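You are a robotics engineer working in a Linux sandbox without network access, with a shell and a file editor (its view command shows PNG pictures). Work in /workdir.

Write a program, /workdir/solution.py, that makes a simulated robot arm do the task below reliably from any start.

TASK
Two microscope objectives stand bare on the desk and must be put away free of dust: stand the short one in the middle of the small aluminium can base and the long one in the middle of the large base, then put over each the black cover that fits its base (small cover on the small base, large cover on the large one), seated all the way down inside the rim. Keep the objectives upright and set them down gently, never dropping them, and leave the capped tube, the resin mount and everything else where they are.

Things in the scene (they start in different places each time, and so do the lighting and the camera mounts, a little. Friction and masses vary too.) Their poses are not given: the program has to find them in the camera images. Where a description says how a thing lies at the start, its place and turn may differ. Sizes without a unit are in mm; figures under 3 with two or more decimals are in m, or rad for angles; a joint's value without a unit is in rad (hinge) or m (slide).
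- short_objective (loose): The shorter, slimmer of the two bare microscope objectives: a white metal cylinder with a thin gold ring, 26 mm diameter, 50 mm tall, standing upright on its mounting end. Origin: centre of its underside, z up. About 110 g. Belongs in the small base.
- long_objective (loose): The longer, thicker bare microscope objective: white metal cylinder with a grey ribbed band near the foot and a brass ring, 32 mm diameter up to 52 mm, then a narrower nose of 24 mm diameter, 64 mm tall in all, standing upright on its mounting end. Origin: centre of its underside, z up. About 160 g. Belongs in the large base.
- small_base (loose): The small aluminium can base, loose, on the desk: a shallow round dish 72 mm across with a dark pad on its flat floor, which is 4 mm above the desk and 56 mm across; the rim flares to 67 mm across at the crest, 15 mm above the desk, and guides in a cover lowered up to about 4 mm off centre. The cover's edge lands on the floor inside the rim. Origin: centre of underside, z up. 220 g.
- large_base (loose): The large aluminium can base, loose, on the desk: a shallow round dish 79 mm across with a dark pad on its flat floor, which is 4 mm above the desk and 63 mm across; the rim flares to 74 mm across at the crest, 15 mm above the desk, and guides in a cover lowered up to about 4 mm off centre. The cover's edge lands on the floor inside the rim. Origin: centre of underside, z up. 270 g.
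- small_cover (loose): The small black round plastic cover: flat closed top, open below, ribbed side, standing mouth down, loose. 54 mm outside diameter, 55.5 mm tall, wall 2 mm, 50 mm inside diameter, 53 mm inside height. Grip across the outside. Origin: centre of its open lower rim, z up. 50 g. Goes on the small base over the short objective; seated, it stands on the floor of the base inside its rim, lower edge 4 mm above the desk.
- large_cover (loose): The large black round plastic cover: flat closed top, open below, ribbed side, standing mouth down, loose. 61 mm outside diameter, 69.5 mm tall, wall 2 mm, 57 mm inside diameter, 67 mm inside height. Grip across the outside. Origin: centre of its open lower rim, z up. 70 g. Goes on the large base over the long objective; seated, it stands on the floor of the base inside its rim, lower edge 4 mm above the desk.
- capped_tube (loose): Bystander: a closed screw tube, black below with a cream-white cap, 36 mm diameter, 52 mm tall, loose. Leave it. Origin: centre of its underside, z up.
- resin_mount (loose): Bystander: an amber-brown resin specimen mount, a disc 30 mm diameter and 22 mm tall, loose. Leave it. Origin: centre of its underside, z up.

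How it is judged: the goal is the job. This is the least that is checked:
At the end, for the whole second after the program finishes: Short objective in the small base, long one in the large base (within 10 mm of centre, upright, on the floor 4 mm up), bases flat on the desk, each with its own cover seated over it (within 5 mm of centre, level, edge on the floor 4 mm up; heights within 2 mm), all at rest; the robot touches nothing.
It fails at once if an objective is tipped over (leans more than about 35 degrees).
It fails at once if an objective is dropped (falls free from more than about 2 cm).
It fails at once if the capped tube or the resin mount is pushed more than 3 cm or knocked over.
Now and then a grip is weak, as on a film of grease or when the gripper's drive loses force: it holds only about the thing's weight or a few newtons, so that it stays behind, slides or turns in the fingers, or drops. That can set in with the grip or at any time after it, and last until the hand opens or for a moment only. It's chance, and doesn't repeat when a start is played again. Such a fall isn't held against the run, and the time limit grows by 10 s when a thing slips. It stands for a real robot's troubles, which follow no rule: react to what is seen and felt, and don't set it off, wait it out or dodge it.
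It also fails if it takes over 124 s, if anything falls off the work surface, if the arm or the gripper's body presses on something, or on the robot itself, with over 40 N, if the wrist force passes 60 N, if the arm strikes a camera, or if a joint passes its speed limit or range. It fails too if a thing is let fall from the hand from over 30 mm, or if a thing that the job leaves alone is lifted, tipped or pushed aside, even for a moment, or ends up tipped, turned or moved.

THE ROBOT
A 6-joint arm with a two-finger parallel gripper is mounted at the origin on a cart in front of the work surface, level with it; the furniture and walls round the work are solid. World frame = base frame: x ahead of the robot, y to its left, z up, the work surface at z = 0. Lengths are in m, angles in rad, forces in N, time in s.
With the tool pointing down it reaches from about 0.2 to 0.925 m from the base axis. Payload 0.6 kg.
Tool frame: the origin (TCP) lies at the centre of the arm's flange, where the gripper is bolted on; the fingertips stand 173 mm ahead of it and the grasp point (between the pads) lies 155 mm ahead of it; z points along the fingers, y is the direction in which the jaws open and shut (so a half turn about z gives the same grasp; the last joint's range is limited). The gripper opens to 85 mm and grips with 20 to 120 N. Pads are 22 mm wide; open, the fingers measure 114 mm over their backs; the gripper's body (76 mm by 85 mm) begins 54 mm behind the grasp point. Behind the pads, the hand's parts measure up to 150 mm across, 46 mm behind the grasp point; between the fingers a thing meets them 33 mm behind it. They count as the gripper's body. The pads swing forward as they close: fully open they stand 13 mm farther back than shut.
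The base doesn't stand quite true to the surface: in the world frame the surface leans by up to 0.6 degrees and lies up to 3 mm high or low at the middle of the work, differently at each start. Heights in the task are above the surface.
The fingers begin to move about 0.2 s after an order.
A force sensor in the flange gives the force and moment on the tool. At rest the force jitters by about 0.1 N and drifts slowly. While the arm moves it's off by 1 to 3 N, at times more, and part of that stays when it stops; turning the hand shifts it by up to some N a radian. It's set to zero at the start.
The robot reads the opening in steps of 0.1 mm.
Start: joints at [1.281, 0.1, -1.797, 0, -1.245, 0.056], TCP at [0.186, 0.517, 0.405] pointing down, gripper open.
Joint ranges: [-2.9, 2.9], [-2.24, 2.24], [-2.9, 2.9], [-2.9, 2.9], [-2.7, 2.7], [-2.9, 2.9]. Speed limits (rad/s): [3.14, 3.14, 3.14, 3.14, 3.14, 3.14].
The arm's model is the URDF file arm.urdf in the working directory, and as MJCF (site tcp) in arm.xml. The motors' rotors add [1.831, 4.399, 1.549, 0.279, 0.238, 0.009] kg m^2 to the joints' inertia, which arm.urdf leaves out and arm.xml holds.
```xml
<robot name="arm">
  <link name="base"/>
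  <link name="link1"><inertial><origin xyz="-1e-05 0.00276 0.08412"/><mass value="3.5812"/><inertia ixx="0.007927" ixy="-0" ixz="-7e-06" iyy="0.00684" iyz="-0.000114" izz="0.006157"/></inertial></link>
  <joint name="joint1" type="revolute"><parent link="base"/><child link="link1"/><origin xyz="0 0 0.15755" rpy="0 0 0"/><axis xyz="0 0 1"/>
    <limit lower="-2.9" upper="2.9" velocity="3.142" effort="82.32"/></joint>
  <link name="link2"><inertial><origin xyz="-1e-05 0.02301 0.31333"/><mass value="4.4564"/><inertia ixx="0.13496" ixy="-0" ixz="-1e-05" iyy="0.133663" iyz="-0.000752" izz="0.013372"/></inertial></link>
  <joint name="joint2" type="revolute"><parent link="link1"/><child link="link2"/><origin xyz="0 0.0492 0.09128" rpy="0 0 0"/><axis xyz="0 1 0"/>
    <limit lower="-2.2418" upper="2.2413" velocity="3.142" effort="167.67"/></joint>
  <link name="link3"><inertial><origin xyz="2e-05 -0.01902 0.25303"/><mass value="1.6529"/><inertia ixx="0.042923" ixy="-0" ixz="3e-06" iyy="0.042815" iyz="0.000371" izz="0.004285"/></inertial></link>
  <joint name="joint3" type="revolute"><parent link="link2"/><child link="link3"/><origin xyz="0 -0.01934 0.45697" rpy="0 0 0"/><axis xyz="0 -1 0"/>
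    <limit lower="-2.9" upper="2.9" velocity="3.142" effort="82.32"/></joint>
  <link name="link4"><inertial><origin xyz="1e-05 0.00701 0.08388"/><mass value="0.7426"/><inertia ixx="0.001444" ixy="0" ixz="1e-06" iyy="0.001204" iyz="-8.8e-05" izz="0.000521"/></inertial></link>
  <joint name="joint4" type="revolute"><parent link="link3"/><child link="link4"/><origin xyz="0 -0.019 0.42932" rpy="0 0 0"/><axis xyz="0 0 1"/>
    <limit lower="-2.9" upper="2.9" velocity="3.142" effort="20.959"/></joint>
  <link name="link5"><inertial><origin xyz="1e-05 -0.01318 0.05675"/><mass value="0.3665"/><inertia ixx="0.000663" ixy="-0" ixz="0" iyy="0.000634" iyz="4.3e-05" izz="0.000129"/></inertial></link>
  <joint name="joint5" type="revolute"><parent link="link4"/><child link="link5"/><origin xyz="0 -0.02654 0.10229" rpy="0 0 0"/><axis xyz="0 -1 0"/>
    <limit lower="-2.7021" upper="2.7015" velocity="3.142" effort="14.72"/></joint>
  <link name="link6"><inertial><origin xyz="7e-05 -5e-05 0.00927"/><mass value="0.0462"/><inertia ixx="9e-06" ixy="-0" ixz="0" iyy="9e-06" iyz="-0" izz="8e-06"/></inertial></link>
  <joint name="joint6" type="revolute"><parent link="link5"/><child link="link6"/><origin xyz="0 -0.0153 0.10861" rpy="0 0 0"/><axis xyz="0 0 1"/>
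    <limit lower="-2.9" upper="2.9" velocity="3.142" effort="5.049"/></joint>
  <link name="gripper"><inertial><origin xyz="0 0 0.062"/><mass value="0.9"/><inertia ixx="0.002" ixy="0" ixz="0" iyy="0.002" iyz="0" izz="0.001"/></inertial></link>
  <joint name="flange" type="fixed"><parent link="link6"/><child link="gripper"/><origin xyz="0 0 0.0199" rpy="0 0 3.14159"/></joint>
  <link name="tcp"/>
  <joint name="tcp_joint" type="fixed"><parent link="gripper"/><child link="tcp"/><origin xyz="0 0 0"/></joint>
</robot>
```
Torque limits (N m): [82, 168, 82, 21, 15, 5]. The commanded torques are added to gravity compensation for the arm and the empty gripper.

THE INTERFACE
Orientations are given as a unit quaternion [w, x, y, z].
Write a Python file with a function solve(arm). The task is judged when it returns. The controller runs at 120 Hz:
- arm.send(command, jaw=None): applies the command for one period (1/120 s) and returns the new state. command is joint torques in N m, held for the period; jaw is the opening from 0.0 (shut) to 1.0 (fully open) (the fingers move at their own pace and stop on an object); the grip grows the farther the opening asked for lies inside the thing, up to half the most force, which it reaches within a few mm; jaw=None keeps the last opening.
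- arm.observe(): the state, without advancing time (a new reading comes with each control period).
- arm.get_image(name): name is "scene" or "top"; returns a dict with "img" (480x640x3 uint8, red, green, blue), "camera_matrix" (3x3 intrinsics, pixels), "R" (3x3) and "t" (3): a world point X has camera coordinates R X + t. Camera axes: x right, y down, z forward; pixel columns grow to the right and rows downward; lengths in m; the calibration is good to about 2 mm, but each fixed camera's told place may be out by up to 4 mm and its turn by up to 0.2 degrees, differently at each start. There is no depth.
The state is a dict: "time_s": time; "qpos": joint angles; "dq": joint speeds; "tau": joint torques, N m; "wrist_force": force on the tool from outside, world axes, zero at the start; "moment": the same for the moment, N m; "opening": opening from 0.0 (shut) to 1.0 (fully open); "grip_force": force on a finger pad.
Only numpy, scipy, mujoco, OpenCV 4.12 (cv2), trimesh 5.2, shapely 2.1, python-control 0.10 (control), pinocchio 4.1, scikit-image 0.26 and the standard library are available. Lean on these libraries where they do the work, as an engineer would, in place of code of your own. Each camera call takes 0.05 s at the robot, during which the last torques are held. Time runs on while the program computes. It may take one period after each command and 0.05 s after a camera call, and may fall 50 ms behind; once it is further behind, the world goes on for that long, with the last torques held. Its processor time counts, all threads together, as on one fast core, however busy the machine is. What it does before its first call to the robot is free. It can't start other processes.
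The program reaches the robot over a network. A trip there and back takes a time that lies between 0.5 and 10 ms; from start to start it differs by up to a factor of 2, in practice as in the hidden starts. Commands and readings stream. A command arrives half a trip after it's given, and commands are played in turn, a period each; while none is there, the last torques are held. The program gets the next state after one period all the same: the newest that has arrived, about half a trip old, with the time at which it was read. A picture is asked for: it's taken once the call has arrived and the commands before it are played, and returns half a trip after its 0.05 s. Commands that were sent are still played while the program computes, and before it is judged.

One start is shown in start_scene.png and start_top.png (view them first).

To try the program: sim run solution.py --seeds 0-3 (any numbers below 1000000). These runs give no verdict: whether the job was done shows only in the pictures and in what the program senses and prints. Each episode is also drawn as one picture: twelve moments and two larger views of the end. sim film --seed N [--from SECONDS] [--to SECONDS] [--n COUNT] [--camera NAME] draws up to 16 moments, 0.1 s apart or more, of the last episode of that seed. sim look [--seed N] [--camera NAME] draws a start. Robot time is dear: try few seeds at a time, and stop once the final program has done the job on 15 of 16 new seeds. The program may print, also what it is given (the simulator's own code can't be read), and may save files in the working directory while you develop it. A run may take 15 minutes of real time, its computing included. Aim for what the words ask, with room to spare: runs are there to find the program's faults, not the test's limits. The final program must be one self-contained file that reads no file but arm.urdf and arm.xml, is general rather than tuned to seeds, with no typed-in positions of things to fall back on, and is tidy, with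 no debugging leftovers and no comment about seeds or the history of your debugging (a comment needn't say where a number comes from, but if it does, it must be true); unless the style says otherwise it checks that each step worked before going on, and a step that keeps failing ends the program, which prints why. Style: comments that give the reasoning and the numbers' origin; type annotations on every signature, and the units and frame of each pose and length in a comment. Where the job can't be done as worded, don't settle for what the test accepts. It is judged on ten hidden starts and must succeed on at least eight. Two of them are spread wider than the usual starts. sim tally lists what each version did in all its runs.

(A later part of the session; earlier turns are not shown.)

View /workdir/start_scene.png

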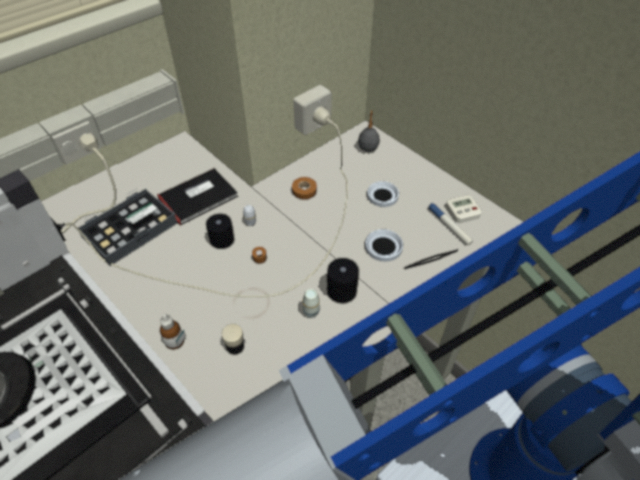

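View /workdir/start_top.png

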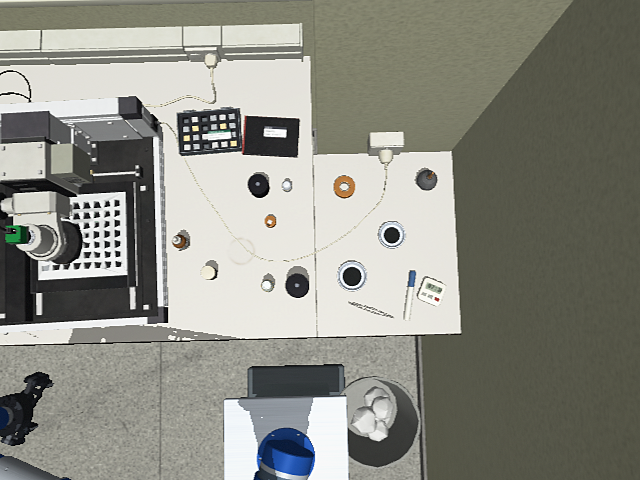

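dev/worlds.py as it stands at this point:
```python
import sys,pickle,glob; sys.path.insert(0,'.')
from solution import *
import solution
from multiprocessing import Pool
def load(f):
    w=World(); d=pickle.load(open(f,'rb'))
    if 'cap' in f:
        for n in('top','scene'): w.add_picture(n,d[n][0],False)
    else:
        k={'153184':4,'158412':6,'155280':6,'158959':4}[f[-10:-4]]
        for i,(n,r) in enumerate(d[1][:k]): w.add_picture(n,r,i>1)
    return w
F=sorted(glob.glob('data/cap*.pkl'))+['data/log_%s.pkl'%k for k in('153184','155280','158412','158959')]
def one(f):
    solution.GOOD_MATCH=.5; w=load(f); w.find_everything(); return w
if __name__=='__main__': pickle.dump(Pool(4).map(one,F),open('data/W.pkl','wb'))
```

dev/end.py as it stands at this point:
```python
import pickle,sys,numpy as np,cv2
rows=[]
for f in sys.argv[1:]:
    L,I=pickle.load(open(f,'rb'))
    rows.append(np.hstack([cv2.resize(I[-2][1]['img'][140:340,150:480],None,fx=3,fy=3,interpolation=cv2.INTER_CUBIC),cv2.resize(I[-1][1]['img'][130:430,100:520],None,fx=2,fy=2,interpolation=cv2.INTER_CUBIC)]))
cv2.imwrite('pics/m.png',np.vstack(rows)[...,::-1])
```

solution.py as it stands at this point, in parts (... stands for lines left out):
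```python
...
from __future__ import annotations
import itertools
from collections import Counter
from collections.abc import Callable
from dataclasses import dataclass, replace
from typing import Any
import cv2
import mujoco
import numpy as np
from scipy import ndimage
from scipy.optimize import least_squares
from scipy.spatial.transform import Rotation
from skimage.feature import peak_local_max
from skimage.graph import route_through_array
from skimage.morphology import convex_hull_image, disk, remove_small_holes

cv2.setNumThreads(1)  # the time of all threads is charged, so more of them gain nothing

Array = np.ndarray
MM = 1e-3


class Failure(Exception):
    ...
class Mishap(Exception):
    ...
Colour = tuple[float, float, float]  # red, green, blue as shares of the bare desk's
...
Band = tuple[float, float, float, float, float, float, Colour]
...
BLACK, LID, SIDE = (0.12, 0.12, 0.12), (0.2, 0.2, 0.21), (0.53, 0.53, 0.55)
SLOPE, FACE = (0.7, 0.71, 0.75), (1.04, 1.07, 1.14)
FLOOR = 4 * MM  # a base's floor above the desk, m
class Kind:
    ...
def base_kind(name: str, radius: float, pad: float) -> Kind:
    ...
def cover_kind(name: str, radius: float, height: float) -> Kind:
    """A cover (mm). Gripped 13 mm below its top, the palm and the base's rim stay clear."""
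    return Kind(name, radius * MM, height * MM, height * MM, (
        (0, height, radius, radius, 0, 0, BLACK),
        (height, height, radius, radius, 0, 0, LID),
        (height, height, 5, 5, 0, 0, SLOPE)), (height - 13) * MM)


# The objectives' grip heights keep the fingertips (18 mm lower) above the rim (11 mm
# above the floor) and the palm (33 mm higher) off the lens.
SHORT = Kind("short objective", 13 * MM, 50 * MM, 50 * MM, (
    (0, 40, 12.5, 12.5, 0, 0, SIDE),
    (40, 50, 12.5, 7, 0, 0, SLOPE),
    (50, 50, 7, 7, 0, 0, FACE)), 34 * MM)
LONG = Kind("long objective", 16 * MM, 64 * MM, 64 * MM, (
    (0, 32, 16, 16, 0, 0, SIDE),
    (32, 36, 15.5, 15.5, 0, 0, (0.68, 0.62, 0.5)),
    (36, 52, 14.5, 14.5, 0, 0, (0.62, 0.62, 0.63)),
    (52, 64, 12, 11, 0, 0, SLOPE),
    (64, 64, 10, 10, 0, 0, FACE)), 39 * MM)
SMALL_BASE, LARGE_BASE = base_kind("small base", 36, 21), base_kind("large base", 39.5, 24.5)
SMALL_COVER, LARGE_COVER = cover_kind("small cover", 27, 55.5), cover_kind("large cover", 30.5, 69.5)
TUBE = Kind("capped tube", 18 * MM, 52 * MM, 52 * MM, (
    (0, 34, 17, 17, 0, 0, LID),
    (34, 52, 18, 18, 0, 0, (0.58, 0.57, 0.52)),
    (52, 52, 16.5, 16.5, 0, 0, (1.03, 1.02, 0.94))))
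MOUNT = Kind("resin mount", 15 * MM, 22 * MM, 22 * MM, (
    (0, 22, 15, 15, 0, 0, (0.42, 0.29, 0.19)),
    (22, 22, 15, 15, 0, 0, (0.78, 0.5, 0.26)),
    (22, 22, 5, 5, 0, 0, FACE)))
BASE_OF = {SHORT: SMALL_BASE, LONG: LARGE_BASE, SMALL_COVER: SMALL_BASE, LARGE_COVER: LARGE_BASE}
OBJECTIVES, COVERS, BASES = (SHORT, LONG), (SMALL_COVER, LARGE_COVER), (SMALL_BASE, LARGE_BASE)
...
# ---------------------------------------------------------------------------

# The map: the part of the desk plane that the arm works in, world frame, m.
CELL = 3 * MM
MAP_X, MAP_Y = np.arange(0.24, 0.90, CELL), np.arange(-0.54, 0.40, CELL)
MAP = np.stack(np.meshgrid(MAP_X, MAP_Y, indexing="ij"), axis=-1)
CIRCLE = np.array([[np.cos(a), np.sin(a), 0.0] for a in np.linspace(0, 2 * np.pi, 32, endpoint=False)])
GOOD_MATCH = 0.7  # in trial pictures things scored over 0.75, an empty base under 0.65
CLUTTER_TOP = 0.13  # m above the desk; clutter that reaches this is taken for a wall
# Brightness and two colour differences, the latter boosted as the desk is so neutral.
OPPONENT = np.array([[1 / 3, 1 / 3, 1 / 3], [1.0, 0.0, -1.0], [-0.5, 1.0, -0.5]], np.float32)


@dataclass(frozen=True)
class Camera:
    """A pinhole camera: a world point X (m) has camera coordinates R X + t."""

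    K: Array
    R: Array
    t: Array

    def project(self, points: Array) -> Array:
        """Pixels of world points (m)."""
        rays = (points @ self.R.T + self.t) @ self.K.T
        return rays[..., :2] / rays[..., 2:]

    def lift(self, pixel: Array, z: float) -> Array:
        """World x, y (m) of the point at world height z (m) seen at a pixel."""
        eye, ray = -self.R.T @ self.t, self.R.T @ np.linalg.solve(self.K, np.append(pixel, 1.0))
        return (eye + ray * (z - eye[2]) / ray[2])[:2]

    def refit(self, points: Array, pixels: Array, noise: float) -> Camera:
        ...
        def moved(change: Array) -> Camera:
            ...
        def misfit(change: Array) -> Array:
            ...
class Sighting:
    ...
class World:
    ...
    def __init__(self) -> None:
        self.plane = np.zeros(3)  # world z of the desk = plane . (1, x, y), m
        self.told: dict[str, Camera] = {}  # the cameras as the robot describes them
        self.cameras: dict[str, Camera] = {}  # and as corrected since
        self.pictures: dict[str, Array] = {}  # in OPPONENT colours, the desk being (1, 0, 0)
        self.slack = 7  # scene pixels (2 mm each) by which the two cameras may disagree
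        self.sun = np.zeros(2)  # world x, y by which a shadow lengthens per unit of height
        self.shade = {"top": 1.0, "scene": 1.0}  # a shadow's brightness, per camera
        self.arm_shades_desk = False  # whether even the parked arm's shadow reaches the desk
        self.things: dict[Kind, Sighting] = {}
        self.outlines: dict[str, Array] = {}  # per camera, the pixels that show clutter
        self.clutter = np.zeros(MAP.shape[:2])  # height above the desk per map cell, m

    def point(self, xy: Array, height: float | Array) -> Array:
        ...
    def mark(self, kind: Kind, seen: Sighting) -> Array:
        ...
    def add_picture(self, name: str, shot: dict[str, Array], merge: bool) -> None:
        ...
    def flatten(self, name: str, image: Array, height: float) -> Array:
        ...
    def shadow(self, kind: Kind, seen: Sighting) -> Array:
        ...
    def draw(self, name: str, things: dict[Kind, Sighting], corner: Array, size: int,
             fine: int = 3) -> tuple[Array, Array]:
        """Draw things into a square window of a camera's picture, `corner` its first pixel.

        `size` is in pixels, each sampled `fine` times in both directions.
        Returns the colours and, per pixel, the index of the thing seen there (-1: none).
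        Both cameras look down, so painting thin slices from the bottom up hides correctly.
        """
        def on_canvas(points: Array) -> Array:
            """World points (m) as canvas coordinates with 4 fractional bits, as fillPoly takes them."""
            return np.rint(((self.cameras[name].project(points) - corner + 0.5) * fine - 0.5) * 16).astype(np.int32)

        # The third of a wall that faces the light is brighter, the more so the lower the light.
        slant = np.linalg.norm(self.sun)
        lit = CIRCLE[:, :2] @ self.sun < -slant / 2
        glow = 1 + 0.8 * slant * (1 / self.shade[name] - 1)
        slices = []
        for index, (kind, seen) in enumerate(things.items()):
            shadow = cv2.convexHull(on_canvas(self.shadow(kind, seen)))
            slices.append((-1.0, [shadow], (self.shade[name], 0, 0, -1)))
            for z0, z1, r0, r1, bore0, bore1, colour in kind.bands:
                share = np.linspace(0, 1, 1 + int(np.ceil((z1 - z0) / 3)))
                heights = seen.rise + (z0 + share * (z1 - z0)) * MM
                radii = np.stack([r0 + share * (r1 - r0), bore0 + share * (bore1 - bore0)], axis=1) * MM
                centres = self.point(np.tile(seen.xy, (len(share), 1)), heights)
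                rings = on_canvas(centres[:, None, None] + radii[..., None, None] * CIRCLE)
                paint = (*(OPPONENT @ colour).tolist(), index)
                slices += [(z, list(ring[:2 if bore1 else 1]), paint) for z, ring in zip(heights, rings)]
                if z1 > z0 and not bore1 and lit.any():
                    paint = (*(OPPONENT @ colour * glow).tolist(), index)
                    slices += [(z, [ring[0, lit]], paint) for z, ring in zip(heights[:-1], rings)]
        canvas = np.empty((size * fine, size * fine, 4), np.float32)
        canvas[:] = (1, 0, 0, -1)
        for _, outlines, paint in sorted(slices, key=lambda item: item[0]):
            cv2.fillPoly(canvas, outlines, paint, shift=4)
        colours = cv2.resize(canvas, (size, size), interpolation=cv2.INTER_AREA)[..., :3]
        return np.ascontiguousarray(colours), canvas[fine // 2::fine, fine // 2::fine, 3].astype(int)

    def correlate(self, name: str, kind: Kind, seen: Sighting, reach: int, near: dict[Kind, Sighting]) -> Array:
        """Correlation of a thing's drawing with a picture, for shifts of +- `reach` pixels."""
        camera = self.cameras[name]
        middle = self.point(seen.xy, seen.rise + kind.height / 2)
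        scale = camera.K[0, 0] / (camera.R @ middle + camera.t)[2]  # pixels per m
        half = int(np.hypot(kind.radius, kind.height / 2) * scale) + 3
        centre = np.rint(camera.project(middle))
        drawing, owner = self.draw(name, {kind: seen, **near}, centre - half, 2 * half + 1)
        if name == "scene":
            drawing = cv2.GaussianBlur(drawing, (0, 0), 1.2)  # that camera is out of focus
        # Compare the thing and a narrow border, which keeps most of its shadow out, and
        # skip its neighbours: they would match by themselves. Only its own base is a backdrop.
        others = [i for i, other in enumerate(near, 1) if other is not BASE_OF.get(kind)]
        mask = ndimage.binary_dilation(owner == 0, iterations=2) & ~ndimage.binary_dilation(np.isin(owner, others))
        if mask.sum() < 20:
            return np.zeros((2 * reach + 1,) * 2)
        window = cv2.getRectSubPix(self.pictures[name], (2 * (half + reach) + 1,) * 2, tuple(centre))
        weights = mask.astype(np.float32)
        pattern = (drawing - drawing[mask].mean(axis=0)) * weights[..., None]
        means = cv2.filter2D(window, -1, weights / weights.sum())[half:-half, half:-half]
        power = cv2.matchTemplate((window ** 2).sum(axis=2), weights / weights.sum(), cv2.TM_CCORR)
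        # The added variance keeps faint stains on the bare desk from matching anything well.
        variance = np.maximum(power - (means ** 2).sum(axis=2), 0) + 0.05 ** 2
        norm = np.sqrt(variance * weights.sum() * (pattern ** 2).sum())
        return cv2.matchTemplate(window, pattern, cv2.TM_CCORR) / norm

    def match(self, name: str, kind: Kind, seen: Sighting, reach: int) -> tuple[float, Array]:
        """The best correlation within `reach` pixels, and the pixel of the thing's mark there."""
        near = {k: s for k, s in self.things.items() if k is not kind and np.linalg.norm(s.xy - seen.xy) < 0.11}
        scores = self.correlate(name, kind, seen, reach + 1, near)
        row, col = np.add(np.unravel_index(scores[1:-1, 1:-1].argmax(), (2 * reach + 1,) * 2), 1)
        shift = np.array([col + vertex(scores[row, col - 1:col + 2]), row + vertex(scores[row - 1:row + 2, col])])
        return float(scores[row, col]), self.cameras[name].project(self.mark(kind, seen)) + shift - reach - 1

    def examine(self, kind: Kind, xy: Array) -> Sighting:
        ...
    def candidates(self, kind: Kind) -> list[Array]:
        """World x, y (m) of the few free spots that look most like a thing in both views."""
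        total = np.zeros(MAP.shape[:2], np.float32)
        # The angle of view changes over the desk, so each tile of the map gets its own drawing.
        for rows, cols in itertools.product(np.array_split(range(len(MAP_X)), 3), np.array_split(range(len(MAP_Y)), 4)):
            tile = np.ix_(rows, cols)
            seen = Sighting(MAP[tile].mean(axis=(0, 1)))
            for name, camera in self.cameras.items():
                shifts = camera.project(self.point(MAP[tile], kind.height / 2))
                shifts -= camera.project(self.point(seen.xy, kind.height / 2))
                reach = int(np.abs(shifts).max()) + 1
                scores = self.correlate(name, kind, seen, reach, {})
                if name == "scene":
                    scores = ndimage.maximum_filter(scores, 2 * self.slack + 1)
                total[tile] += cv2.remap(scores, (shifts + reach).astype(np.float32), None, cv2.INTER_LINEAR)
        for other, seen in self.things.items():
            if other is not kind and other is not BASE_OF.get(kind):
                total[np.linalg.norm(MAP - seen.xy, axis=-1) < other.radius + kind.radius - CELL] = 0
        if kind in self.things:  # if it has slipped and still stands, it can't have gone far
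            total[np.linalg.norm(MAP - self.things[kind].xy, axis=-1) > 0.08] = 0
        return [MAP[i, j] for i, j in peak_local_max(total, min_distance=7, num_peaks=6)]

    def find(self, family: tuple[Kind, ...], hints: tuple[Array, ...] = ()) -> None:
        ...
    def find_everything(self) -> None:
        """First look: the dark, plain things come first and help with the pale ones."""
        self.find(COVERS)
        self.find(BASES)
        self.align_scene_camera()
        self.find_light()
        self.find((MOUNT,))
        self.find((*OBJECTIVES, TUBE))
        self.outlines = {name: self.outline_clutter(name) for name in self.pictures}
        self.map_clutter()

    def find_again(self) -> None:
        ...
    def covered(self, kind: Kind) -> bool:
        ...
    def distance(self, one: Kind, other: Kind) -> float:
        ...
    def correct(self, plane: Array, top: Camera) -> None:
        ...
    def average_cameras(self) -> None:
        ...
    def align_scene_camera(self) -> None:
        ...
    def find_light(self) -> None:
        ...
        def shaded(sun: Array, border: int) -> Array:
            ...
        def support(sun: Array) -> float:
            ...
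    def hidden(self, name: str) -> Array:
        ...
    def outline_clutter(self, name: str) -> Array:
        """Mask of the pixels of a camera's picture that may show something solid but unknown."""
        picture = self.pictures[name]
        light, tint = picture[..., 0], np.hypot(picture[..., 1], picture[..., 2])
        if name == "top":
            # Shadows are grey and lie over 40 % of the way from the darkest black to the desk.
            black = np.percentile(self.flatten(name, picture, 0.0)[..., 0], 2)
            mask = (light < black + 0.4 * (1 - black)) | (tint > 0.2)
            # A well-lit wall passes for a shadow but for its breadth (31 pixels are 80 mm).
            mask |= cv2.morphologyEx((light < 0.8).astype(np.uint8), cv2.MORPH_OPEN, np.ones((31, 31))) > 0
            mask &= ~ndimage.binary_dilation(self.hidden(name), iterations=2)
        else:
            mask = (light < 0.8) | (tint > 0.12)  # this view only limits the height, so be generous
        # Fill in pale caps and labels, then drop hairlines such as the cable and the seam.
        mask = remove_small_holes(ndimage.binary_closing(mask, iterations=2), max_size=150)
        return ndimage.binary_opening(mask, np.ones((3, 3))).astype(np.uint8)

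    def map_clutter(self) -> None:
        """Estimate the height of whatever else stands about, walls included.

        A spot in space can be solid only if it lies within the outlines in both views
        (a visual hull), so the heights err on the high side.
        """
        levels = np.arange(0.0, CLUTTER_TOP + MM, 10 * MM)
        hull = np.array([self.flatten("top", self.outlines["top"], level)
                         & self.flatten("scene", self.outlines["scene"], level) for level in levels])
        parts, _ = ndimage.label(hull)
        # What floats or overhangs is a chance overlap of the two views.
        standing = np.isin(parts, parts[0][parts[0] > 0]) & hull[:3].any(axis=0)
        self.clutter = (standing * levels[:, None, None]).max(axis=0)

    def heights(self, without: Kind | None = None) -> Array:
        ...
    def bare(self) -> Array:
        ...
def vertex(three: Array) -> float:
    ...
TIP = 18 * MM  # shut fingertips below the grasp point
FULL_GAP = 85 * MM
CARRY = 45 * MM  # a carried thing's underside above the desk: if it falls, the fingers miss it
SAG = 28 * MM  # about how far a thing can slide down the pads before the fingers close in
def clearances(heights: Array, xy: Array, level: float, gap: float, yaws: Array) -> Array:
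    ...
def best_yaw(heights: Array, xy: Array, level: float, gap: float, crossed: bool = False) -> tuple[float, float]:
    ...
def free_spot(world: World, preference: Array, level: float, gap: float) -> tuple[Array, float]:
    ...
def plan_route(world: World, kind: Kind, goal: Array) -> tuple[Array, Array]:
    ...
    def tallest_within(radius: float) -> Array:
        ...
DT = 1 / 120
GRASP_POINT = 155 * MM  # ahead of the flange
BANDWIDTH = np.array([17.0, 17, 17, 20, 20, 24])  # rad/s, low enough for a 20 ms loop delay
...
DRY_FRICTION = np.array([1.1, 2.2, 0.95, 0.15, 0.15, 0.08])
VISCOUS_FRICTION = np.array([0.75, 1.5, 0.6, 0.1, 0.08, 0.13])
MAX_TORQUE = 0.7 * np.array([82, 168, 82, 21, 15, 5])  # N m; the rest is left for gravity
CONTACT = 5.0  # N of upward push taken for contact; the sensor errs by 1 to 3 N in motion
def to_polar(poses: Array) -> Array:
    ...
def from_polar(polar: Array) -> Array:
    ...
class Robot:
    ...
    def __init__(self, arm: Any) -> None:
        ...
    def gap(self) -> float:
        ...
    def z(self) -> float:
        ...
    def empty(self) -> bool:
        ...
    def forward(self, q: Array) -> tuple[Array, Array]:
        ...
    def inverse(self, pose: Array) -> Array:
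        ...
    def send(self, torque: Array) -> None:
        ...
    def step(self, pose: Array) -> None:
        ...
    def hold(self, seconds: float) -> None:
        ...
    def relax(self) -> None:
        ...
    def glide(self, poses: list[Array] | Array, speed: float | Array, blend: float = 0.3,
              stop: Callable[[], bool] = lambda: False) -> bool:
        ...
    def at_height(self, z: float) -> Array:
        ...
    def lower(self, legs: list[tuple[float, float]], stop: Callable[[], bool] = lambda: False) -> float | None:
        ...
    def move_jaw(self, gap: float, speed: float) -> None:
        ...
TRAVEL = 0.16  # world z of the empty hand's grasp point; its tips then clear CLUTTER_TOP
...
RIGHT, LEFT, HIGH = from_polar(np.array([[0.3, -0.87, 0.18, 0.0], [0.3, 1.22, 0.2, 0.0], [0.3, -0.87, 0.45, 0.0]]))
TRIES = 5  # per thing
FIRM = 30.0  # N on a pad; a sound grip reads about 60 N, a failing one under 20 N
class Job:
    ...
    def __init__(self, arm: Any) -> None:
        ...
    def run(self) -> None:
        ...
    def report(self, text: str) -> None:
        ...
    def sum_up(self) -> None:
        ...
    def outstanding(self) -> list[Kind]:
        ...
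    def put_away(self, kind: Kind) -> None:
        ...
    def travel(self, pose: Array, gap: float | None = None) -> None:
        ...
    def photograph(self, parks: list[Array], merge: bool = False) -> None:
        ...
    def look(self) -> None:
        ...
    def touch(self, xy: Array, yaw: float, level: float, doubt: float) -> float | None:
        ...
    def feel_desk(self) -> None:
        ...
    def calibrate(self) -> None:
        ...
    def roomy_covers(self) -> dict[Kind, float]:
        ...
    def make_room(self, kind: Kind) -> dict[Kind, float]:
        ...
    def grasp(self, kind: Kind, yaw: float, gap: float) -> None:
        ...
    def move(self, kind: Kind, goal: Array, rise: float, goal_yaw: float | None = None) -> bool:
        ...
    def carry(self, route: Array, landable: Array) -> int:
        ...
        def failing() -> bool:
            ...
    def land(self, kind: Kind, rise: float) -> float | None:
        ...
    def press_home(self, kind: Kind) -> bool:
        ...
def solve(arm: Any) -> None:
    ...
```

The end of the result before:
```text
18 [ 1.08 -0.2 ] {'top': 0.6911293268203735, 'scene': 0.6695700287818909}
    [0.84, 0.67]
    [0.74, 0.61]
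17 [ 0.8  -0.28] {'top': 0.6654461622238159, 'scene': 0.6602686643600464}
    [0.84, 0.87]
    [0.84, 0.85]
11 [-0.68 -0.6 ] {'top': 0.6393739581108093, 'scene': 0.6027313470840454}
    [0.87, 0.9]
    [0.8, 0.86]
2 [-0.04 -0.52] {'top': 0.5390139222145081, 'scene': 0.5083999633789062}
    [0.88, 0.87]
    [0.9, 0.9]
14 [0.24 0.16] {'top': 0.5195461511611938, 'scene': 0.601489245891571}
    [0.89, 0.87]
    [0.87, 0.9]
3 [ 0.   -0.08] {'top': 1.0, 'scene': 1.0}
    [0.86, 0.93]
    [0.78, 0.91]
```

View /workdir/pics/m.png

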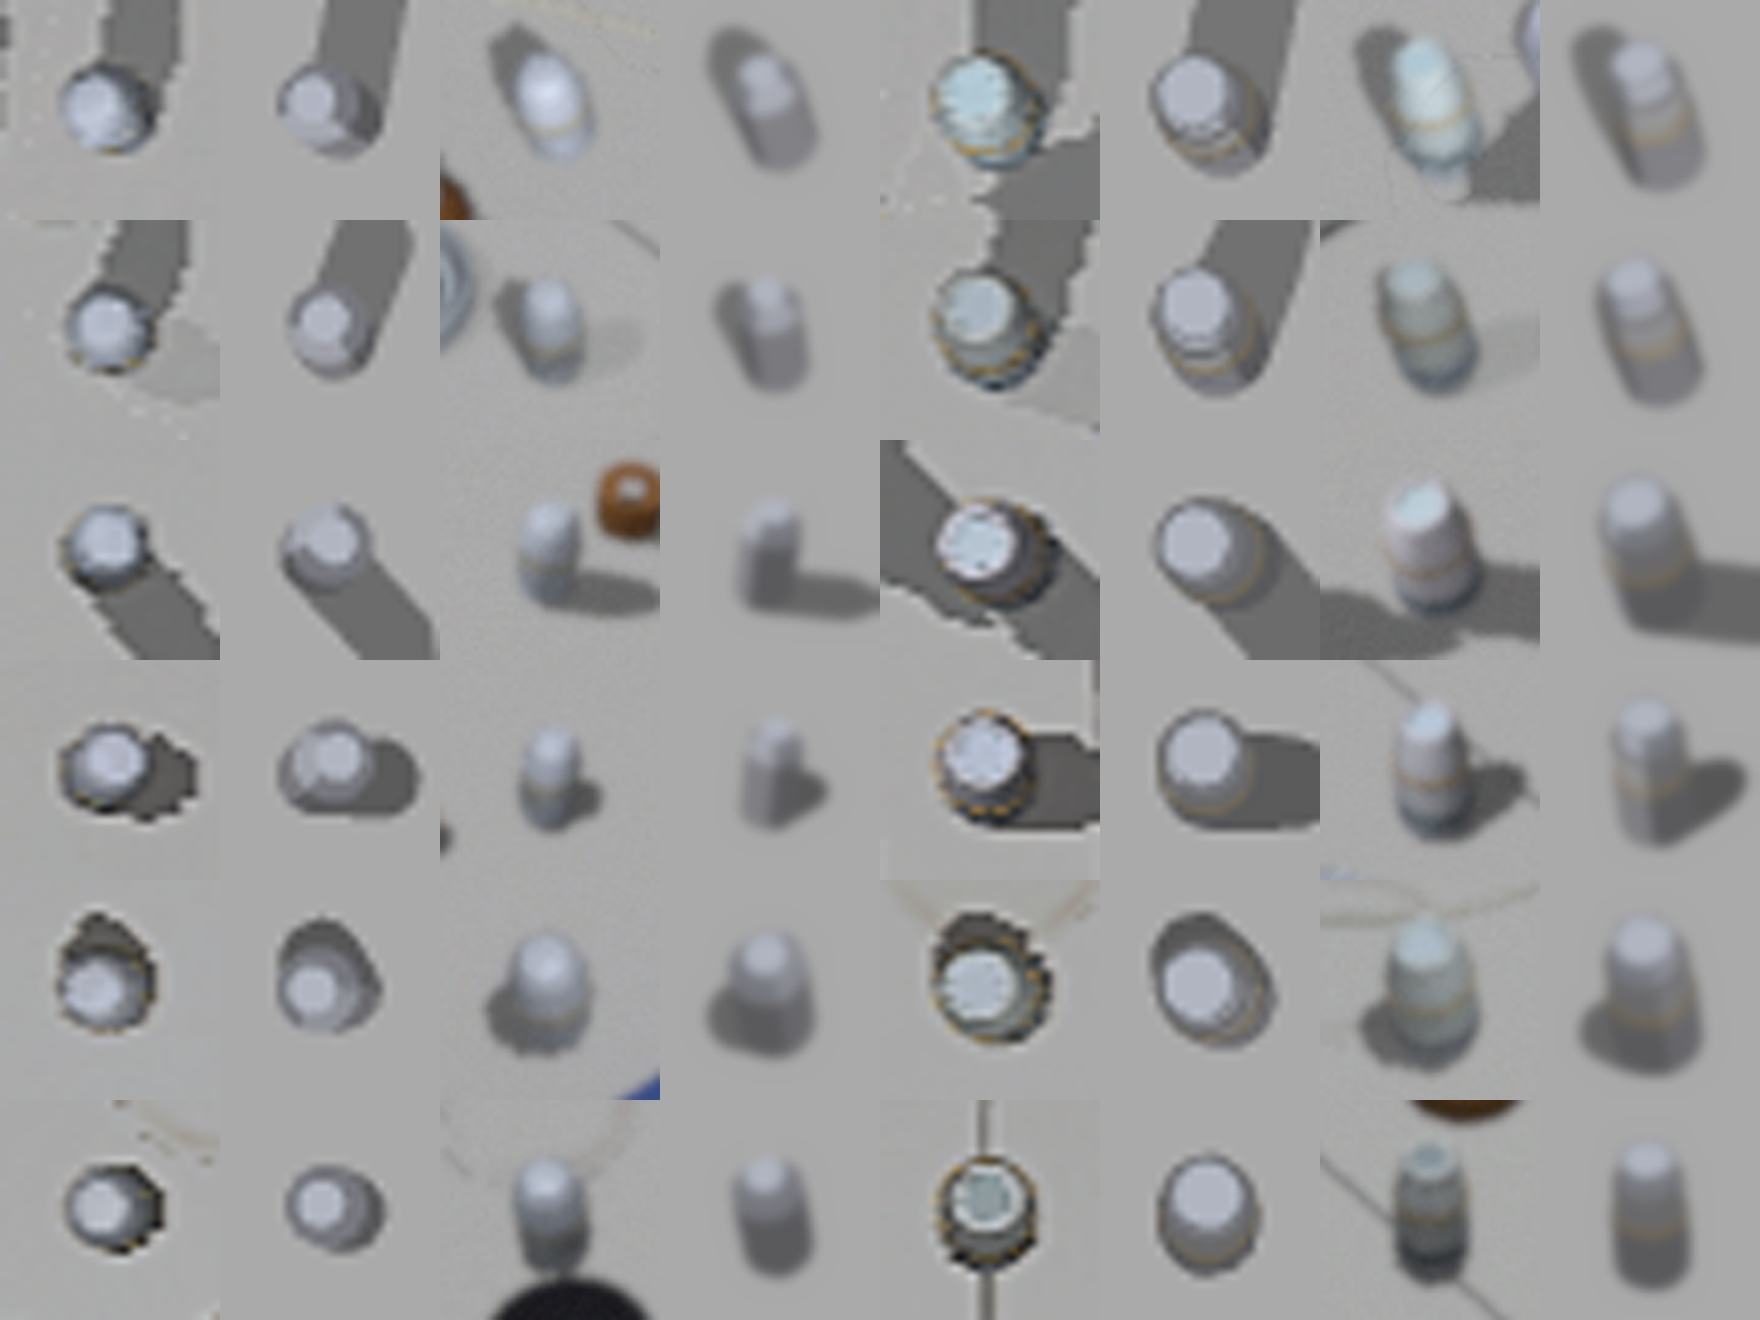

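```bash
cd /workdir; python - <<'E'
s=open('solution.py').read()
def rep(a,b):
    global s
    assert s.count(a)>=1,a
    s=s.replace(a,b)
def between(a,b,new):
    global s
    i=s.index(a); j=s.index(b,i) if b else len(s); s=s[:i]+new+s[j:]
rep('''    (0, 32, 16, 16, 0, 0, SIDE),
    (32, 36, 15.5, 15.5, 0, 0, (0.68, 0.62, 0.5)),
    (36, 52, 14.5, 14.5, 0, 0, (0.62, 0.62, 0.63)),
    (52, 64, 12, 11, 0, 0, SLOPE),
''','''    (0, 12, 15.5, 15.5, 0, 0, (0.42, 0.44, 0.47)),
    (12, 28, 15.5, 15.5, 0, 0, (0.58, 0.59, 0.61)),
    (28, 31, 15.5, 15.5, 0, 0, (0.6, 0.54, 0.42)),
    (31, 52, 14.5, 14, 0, 0, (0.62, 0.63, 0.65)),
    (52, 64, 12, 11, 0, 0, SLOPE),
''').replace if False else None
rep('''    (0, 32, 16, 16, 0, 0, SIDE),
    (32, 36, 15.5, 15.5, 0, 0, (0.68, 0.62, 0.5)),
    (36, 52, 14.5, 14.5, 0, 0, (0.62, 0.62, 0.63)),
''','''    (0, 12, 15.5, 15.5, 0, 0, (0.42, 0.44, 0.47)),
    (12, 28, 15.5, 15.5, 0, 0, (0.58, 0.59, 0.61)),
    (28, 31, 15.5, 15.5, 0, 0, (0.6, 0.54, 0.42)),
    (31, 52, 14.5, 14, 0, 0, (0.62, 0.63, 0.65)),
''')
rep("(64, 64, 10, 10, 0, 0, FACE)","(64, 64, 10, 10, 0, 0, (1.0, 1.07, 1.13))")
rep("        glow = 1 + 0.8 * slant * (1 / self.shade[name] - 1)\n","        wall = 1 + PA[name] * slant\n        glow = wall + PB[name] * slant * (1 / self.shade[name] - 1)\n")
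rep("paint = (*(OPPONENT @ colour).tolist(), index)","paint = (*(OPPONENT @ colour * (wall if z1 > z0 else 1)).tolist(), index)")
s+="\nPA={'top':0,'scene':0};PB={'top':.8,'scene':.8}\n"
open('solution.py','w').write(s)
E
cat > dev/d6.py <<'E'
import sys,pickle; sys.path.insert(0,'.')
from solution import *
import solution as S
Ws=pickle.load(open('data/W.pkl','rb'))
for n in('top','scene'):
  for a in(0,.2,.4,.6):
    for b in(.4,.8,1.2):
        S.PA[n]=a;S.PB[n]=b
        sc=np.array([[w.match(n,K,w.things[K],3)[0] for K in(SHORT,LONG,TUBE,SMALL_BASE)] for w in Ws])
        print(n,a,b,sc.mean(0).round(3),sc.min(0).round(2),sc[[18,17,11]][:,:2].round(2).tolist())
E
export OMP_NUM_THREADS=1 OPENBLAS_NUM_THREADS=1; python dev/worlds.py; python dev/d6.py
```

```text
top 0 0.4 [0.841 0.843 0.805 0.918] [0.75 0.74 0.65 0.84] [[0.79, 0.74], [0.81, 0.83], [0.87, 0.8]]
top 0 0.8 [0.846 0.844 0.804 0.918] [0.75 0.77 0.65 0.83] [[0.84, 0.77], [0.84, 0.83], [0.87, 0.8]]
top 0 1.2 [0.838 0.84  0.803 0.918] [0.75 0.76 0.65 0.83] [[0.84, 0.76], [0.81, 0.8], [0.82, 0.8]]
top 0.2 0.4 [0.837 0.839 0.81  0.917] [0.75 0.77 0.65 0.87] [[0.8, 0.78], [0.8, 0.82], [0.83, 0.77]]
top 0.2 0.8 [0.833 0.835 0.808 0.917] [0.75 0.77 0.65 0.86] [[0.8, 0.77], [0.79, 0.79], [0.79, 0.77]]
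top 0.2 1.2 [0.816 0.825 0.806 0.916] [0.72 0.71 0.65 0.86] [[0.76, 0.72], [0.72, 0.72], [0.73, 0.77]]
top 0.4 0.4 [0.817 0.818 0.811 0.91 ] [0.68 0.7  0.65 0.85] [[0.77, 0.71], [0.68, 0.73], [0.77, 0.7]]
top 0.4 0.8 [0.802 0.808 0.809 0.91 ] [0.62 0.64 0.65 0.85] [[0.71, 0.66], [0.63, 0.67], [0.7, 0.7]]
top 0.4 1.2 [0.784 0.797 0.805 0.91 ] [0.57 0.57 0.65 0.85] [[0.64, 0.59], [0.58, 0.6], [0.63, 0.7]]
top 0.6 0.4 [0.788 0.786 0.807 0.9  ] [0.56 0.57 0.65 0.82] [[0.64, 0.58], [0.57, 0.6], [0.69, 0.62]]
top 0.6 0.8 [0.771 0.774 0.804 0.9  ] [0.48 0.49 0.65 0.82] [[0.59, 0.52], [0.49, 0.52], [0.64, 0.62]]
top 0.6 1.2 [0.758 0.764 0.799 0.9  ] [0.49 0.43 0.65 0.82] [[0.53, 0.49], [0.5, 0.45], [0.58, 0.62]]
scene 0 0.4 [0.885 0.878 0.947 0.93 ] [0.53 0.51 0.85 0.79] [[0.53, 0.51], [0.82, 0.84], [0.87, 0.85]]
scene 0 0.8 [0.9   0.888 0.949 0.93 ] [0.67 0.65 0.85 0.78] [[0.67, 0.65], [0.87, 0.85], [0.9, 0.86]]
scene 0 1.2 [0.902 0.886 0.949 0.93 ] [0.79 0.75 0.85 0.77] [[0.79, 0.77], [0.85, 0.79], [0.89, 0.87]]
scene 0.2 0.4 [0.902 0.888 0.949 0.933] [0.66 0.66 0.86 0.84] [[0.66, 0.66], [0.87, 0.86], [0.9, 0.85]]
scene 0.2 0.8 [0.911 0.891 0.95  0.933] [0.81 0.79 0.86 0.83] [[0.81, 0.8], [0.88, 0.82], [0.91, 0.86]]
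scene 0.2 1.2 [0.903 0.876 0.949 0.932] [0.78 0.63 0.86 0.83] [[0.85, 0.84], [0.81, 0.67], [0.88, 0.86]]
scene 0.4 0.4 [0.91  0.89  0.95  0.931] [0.77 0.8  0.86 0.86] [[0.77, 0.8], [0.88, 0.83], [0.89, 0.85]]
scene 0.4 0.8 [0.908 0.878 0.949 0.93 ] [0.81 0.65 0.86 0.86] [[0.84, 0.84], [0.83, 0.69], [0.88, 0.86]]
scene 0.4 1.2 [0.893 0.855 0.947 0.93 ] [0.72 0.47 0.86 0.85] [[0.83, 0.81], [0.73, 0.49], [0.84, 0.85]]
scene 0.6 0.4 [0.904 0.874 0.948 0.925] [0.79 0.65 0.86 0.86] [[0.79, 0.82], [0.82, 0.68], [0.83, 0.82]]
scene 0.6 0.8 [0.894 0.853 0.946 0.925] [0.71 0.46 0.86 0.86] [[0.81, 0.8], [0.74, 0.49], [0.81, 0.83]]
scene 0.6 1.2 [0.878 0.832 0.942 0.924] [0.63 0.31 0.86 0.86] [[0.8, 0.76], [0.64, 0.32], [0.77, 0.82]]
```

```bash
cd /workdir; python - <<'E'
s=open('solution.py').read()
def rep(a,b):
    global s
    assert s.count(a)>=1,a
    s=s.replace(a,b)
def between(a,b,new):
    global s
    i=s.index(a); j=s.index(b,i) if b else len(s); s=s[:i]+new+s[j:]
rep("\nPA={'top':0,'scene':0};PB={'top':.8,'scene':.8}\n","")
between("        # The third of a wall that faces","        slices = []",'''        # The lower the light, the dimmer the desk, and so the brighter against it are upright
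        # walls (by `fill`), above all the third that faces the light (0.8 fitted to pictures).
        slant = np.linalg.norm(self.sun)
        lit = CIRCLE[:, :2] @ self.sun < -slant / 2
        wall = 1 + fill * slant
        glow = wall + 0.8 * slant * (1 / self.shade[name] - 1)
''')
rep("             fine: int = 3)","             fine: int = 3, fill: float = 0.0)")
rep('''reach: int, near: dict[Kind, Sighting]) -> Array:
        """Correlation of a thing's drawing with a picture, for shifts of +- `reach` pixels."""''','''reach: int,
                  near: dict[Kind, Sighting], fill: float) -> Array:
        """Correlation of a picture with a thing drawn among those `near`, for shifts of +- `reach` pixels."""''')
rep("centre - half, 2 * half + 1)","centre - half, 2 * half + 1, fill=fill)")
rep("        scores = self.correlate(name, kind, seen, reach + 1, near)\n","        scores = max((self.correlate(name, kind, seen, reach + 1, near, fill) for fill in FILLS[name]), key=np.max)\n")
rep("self.correlate(name, kind, seen, reach, {})","self.correlate(name, kind, seen, reach, {}, FILLS[name][0])")
rep("GOOD_MATCH = 0.7  # in trial pictures things scored over 0.75, an empty base under 0.65\n",'''GOOD_MATCH = 0.67  # in trial pictures the job's things mostly scored 0.8 or more, an empty base about 0.6
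FILLS = {"top": (0.0,), "scene": (0.2, 0.0, 0.45)}  # strengths of stray light on walls to try, likeliest first
''')
rep("CLUTTER_TOP = 0.13  # m above the desk; clutter that reaches this is taken for a wall","CLUTTER_TOP = 0.13  # m above the desk; clutter that reaches this may be taller still, like a wall")
rep('''        self.clutter = np.zeros(''','''        self.lines: dict[str, Array] = {}  # per camera, how much each pixel stands out as a hairline
        self.clutter = np.zeros(''')
rep('''        self.map_clutter()

    def find_again''','''        self.lines = {name: self.trace_lines(name) for name in self.pictures}
        self.map_clutter()

    def find_again''')
rep('''    def map_clutter(''','''    def trace_lines(self, name: str) -> Array:
        """Contrast of thin lines in a camera's picture; NaN where things or clutter hide the desk."""
        picture = self.pictures[name]
        if name == "top":
            contrast = picture - cv2.medianBlur(picture, 5)
            hidden = self.hidden(name) | self.outlines[name]
        else:
            contrast = cv2.GaussianBlur(picture, (0, 0), 0.8) - cv2.GaussianBlur(picture, (0, 0), 2.5)
            hidden = self.hidden(name)
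        return np.where(ndimage.binary_dilation(hidden, iterations=2), np.nan, np.linalg.norm(contrast, axis=-1))

    def hairlines(self, height: float = 0.0) -> Array:
        """Mask of the map cells where the top view shows a thin line, were it `height` (m) up."""
        return self.flatten("top", self.lines["top"], height) > 0.05

    def hanging_cords(self) -> Array:
        """Mask of the map cells over which a cord may hang.

        A line lying on the desk shows at the same cells in both views; one that only the
        top view shows there is in the air, anywhere along that camera's line of sight.
        """
        unseen = ndimage.binary_erosion(self.flatten("scene", self.lines["scene"], 0.0) < 0.014)
        pieces = ndimage.binary_closing(self.hairlines() & unseen, np.ones((3, 3)))
        cords = remove_small_objects(pieces, max_size=7, connectivity=2)  # smaller ones are noise
        top, mask = self.cameras["top"], np.zeros(MAP.shape[:2], bool)
        eye = -top.R.T @ top.t
        for height in np.arange(0.0, CLUTTER_TOP, 10 * MM):
            xy = MAP[cords] + (eye[:2] - MAP[cords]) * height / eye[2]
            mask[tuple(np.rint((xy - MAP[0, 0]) / CELL).astype(int).T)] = True
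        return mask

    def map_clutter(''')
rep('''    def hairlines(self, height: float = 0.0) -> Array:
        """Mask of the map cells where the top view shows a thin line, were it `height` (m) up."""
        return self.flatten("top", self.lines["top"], height) > 0.05''','''    def hairlines(self) -> Array:
        """Mask of the map cells at which the top view shows a thin line, such as a cord."""
        return self.flatten("top", self.lines["top"], 0.0) > 0.05''')
rep('''        self.clutter = (standing * levels[:, None, None]).max(axis=0)
''','''        self.clutter = (standing * levels[:, None, None]).max(axis=0)
        self.clutter[self.hanging_cords()] = CLUTTER_TOP
''')
rep("then drop hairlines such as the cable and the seam.","and leave hairlines to `trace_lines`.")
rep("remove_small_holes\n","remove_small_holes, remove_small_objects\n")
rep("        top, mask = self.cameras[\"top\"], np.zeros(MAP.shape[:2], bool)\n        eye = -top.R.T @ top.t\n","        eye, mask = self.cameras[\"top\"].eye, np.zeros(MAP.shape[:2], bool)\n")
rep('''    def project(self''','''    @property
    def eye(self) -> Array:
        """The camera's place in the world, m."""
        return -self.R.T @ self.t

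    def project(self''')
rep('''        eye, ray = -self.R.T @ self.t, self.R.T @ np.linalg.solve(self.K, np.append(pixel, 1.0))
        return (eye + ray * (z - eye[2]) / ray[2])[:2]''','''        ray = self.R.T @ np.linalg.solve(self.K, np.append(pixel, 1.0))
        return (self.eye + ray * (z - self.eye[2]) / ray[2])[:2]''')
open('solution.py','w').write(s)
E
cat > dev/d7.py <<'E'
import sys,pickle; sys.path.insert(0,'.')
from solution import *
Ws=pickle.load(open('data/W.pkl','rb')); o=[]
for w in Ws:
    print([round(s.score,2) for s in w.things.values()])
    a=np.clip(w.flatten('top',w.pictures['top'],0)[...,0]*200,0,255).astype('u1'); a=cv2.cvtColor(a,cv2.COLOR_GRAY2BGR)
    h=w.clutter; c=cv2.applyColorMap((h/.13*255).astype('u1'),cv2.COLORMAP_JET); a[h>0]=c[h>0]; a[w.hairlines()]=(0,160,0); a[w.hanging_cords()]=(255,0,255)
    o.append(cv2.resize(a[::-1,::-1],None,fx=1.5,fy=1.5))
cv2.imwrite('pics/m.png',np.vstack([np.hstack(o[i*4:i*4+4]) for i in range(5)]))
E
export OMP_NUM_THREADS=1 OPENBLAS_NUM_THREADS=1; python dev/worlds.py; python dev/d7.py
```

View /workdir/pics/m.png

```text
[0.9, 0.91, 0.94, 0.94, 0.89, 0.91, 0.89, 0.92]
[0.9, 0.91, 0.93, 0.94, 0.91, 0.9, 0.9, 0.89]
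[0.9, 0.89, 0.88, 0.89, 0.9, 0.88, 0.89, 0.87]
[0.93, 0.92, 0.95, 0.94, 0.91, 0.9, 0.86, 0.91]
[0.95, 0.94, 0.94, 0.94, 0.87, 0.85, 0.87, 0.82]
[0.91, 0.9, 0.94, 0.93, 0.91, 0.89, 0.89, 0.82]
[0.93, 0.93, 0.91, 0.92, 0.92, 0.9, 0.89, 0.87]
[0.94, 0.87, 0.92, 0.93, 0.9, 0.92, 0.88, 0.87]
[0.94, 0.92, 0.94, 0.94, 0.92, 0.87, 0.89, 0.89]
[0.92, 0.91, 0.92, 0.94, 0.91, 0.93, 0.9, 0.92]
[0.91, 0.92, 0.92, 0.94, 0.91, 0.83, 0.83, 0.81]
[0.92, 0.92, 0.86, 0.88, 0.92, 0.88, 0.83, 0.94]
[0.93, 0.93, 0.93, 0.96, 0.9, 0.91, 0.9, 0.84]
[0.95, 0.92, 0.93, 0.94, 0.91, 0.86, 0.88, 0.9]
[0.9, 0.86, 0.9, 0.93, 0.89, 0.89, 0.89, 0.94]
[0.91, 0.9, 0.92, 0.93, 0.9, 0.88, 0.89, 0.84]
[0.91, 0.91, 0.91, 0.92, 0.8, 0.84, 0.83, 0.86]
[0.92, 0.93, 0.91, 0.92, 0.91, 0.86, 0.84, 0.9]
[0.94, 0.92, 0.8, 0.85, 0.9, 0.84, 0.8, 0.85]
[0.95, 0.95, 0.95, 0.95, 0.91, 0.87, 0.86, 0.91]
```

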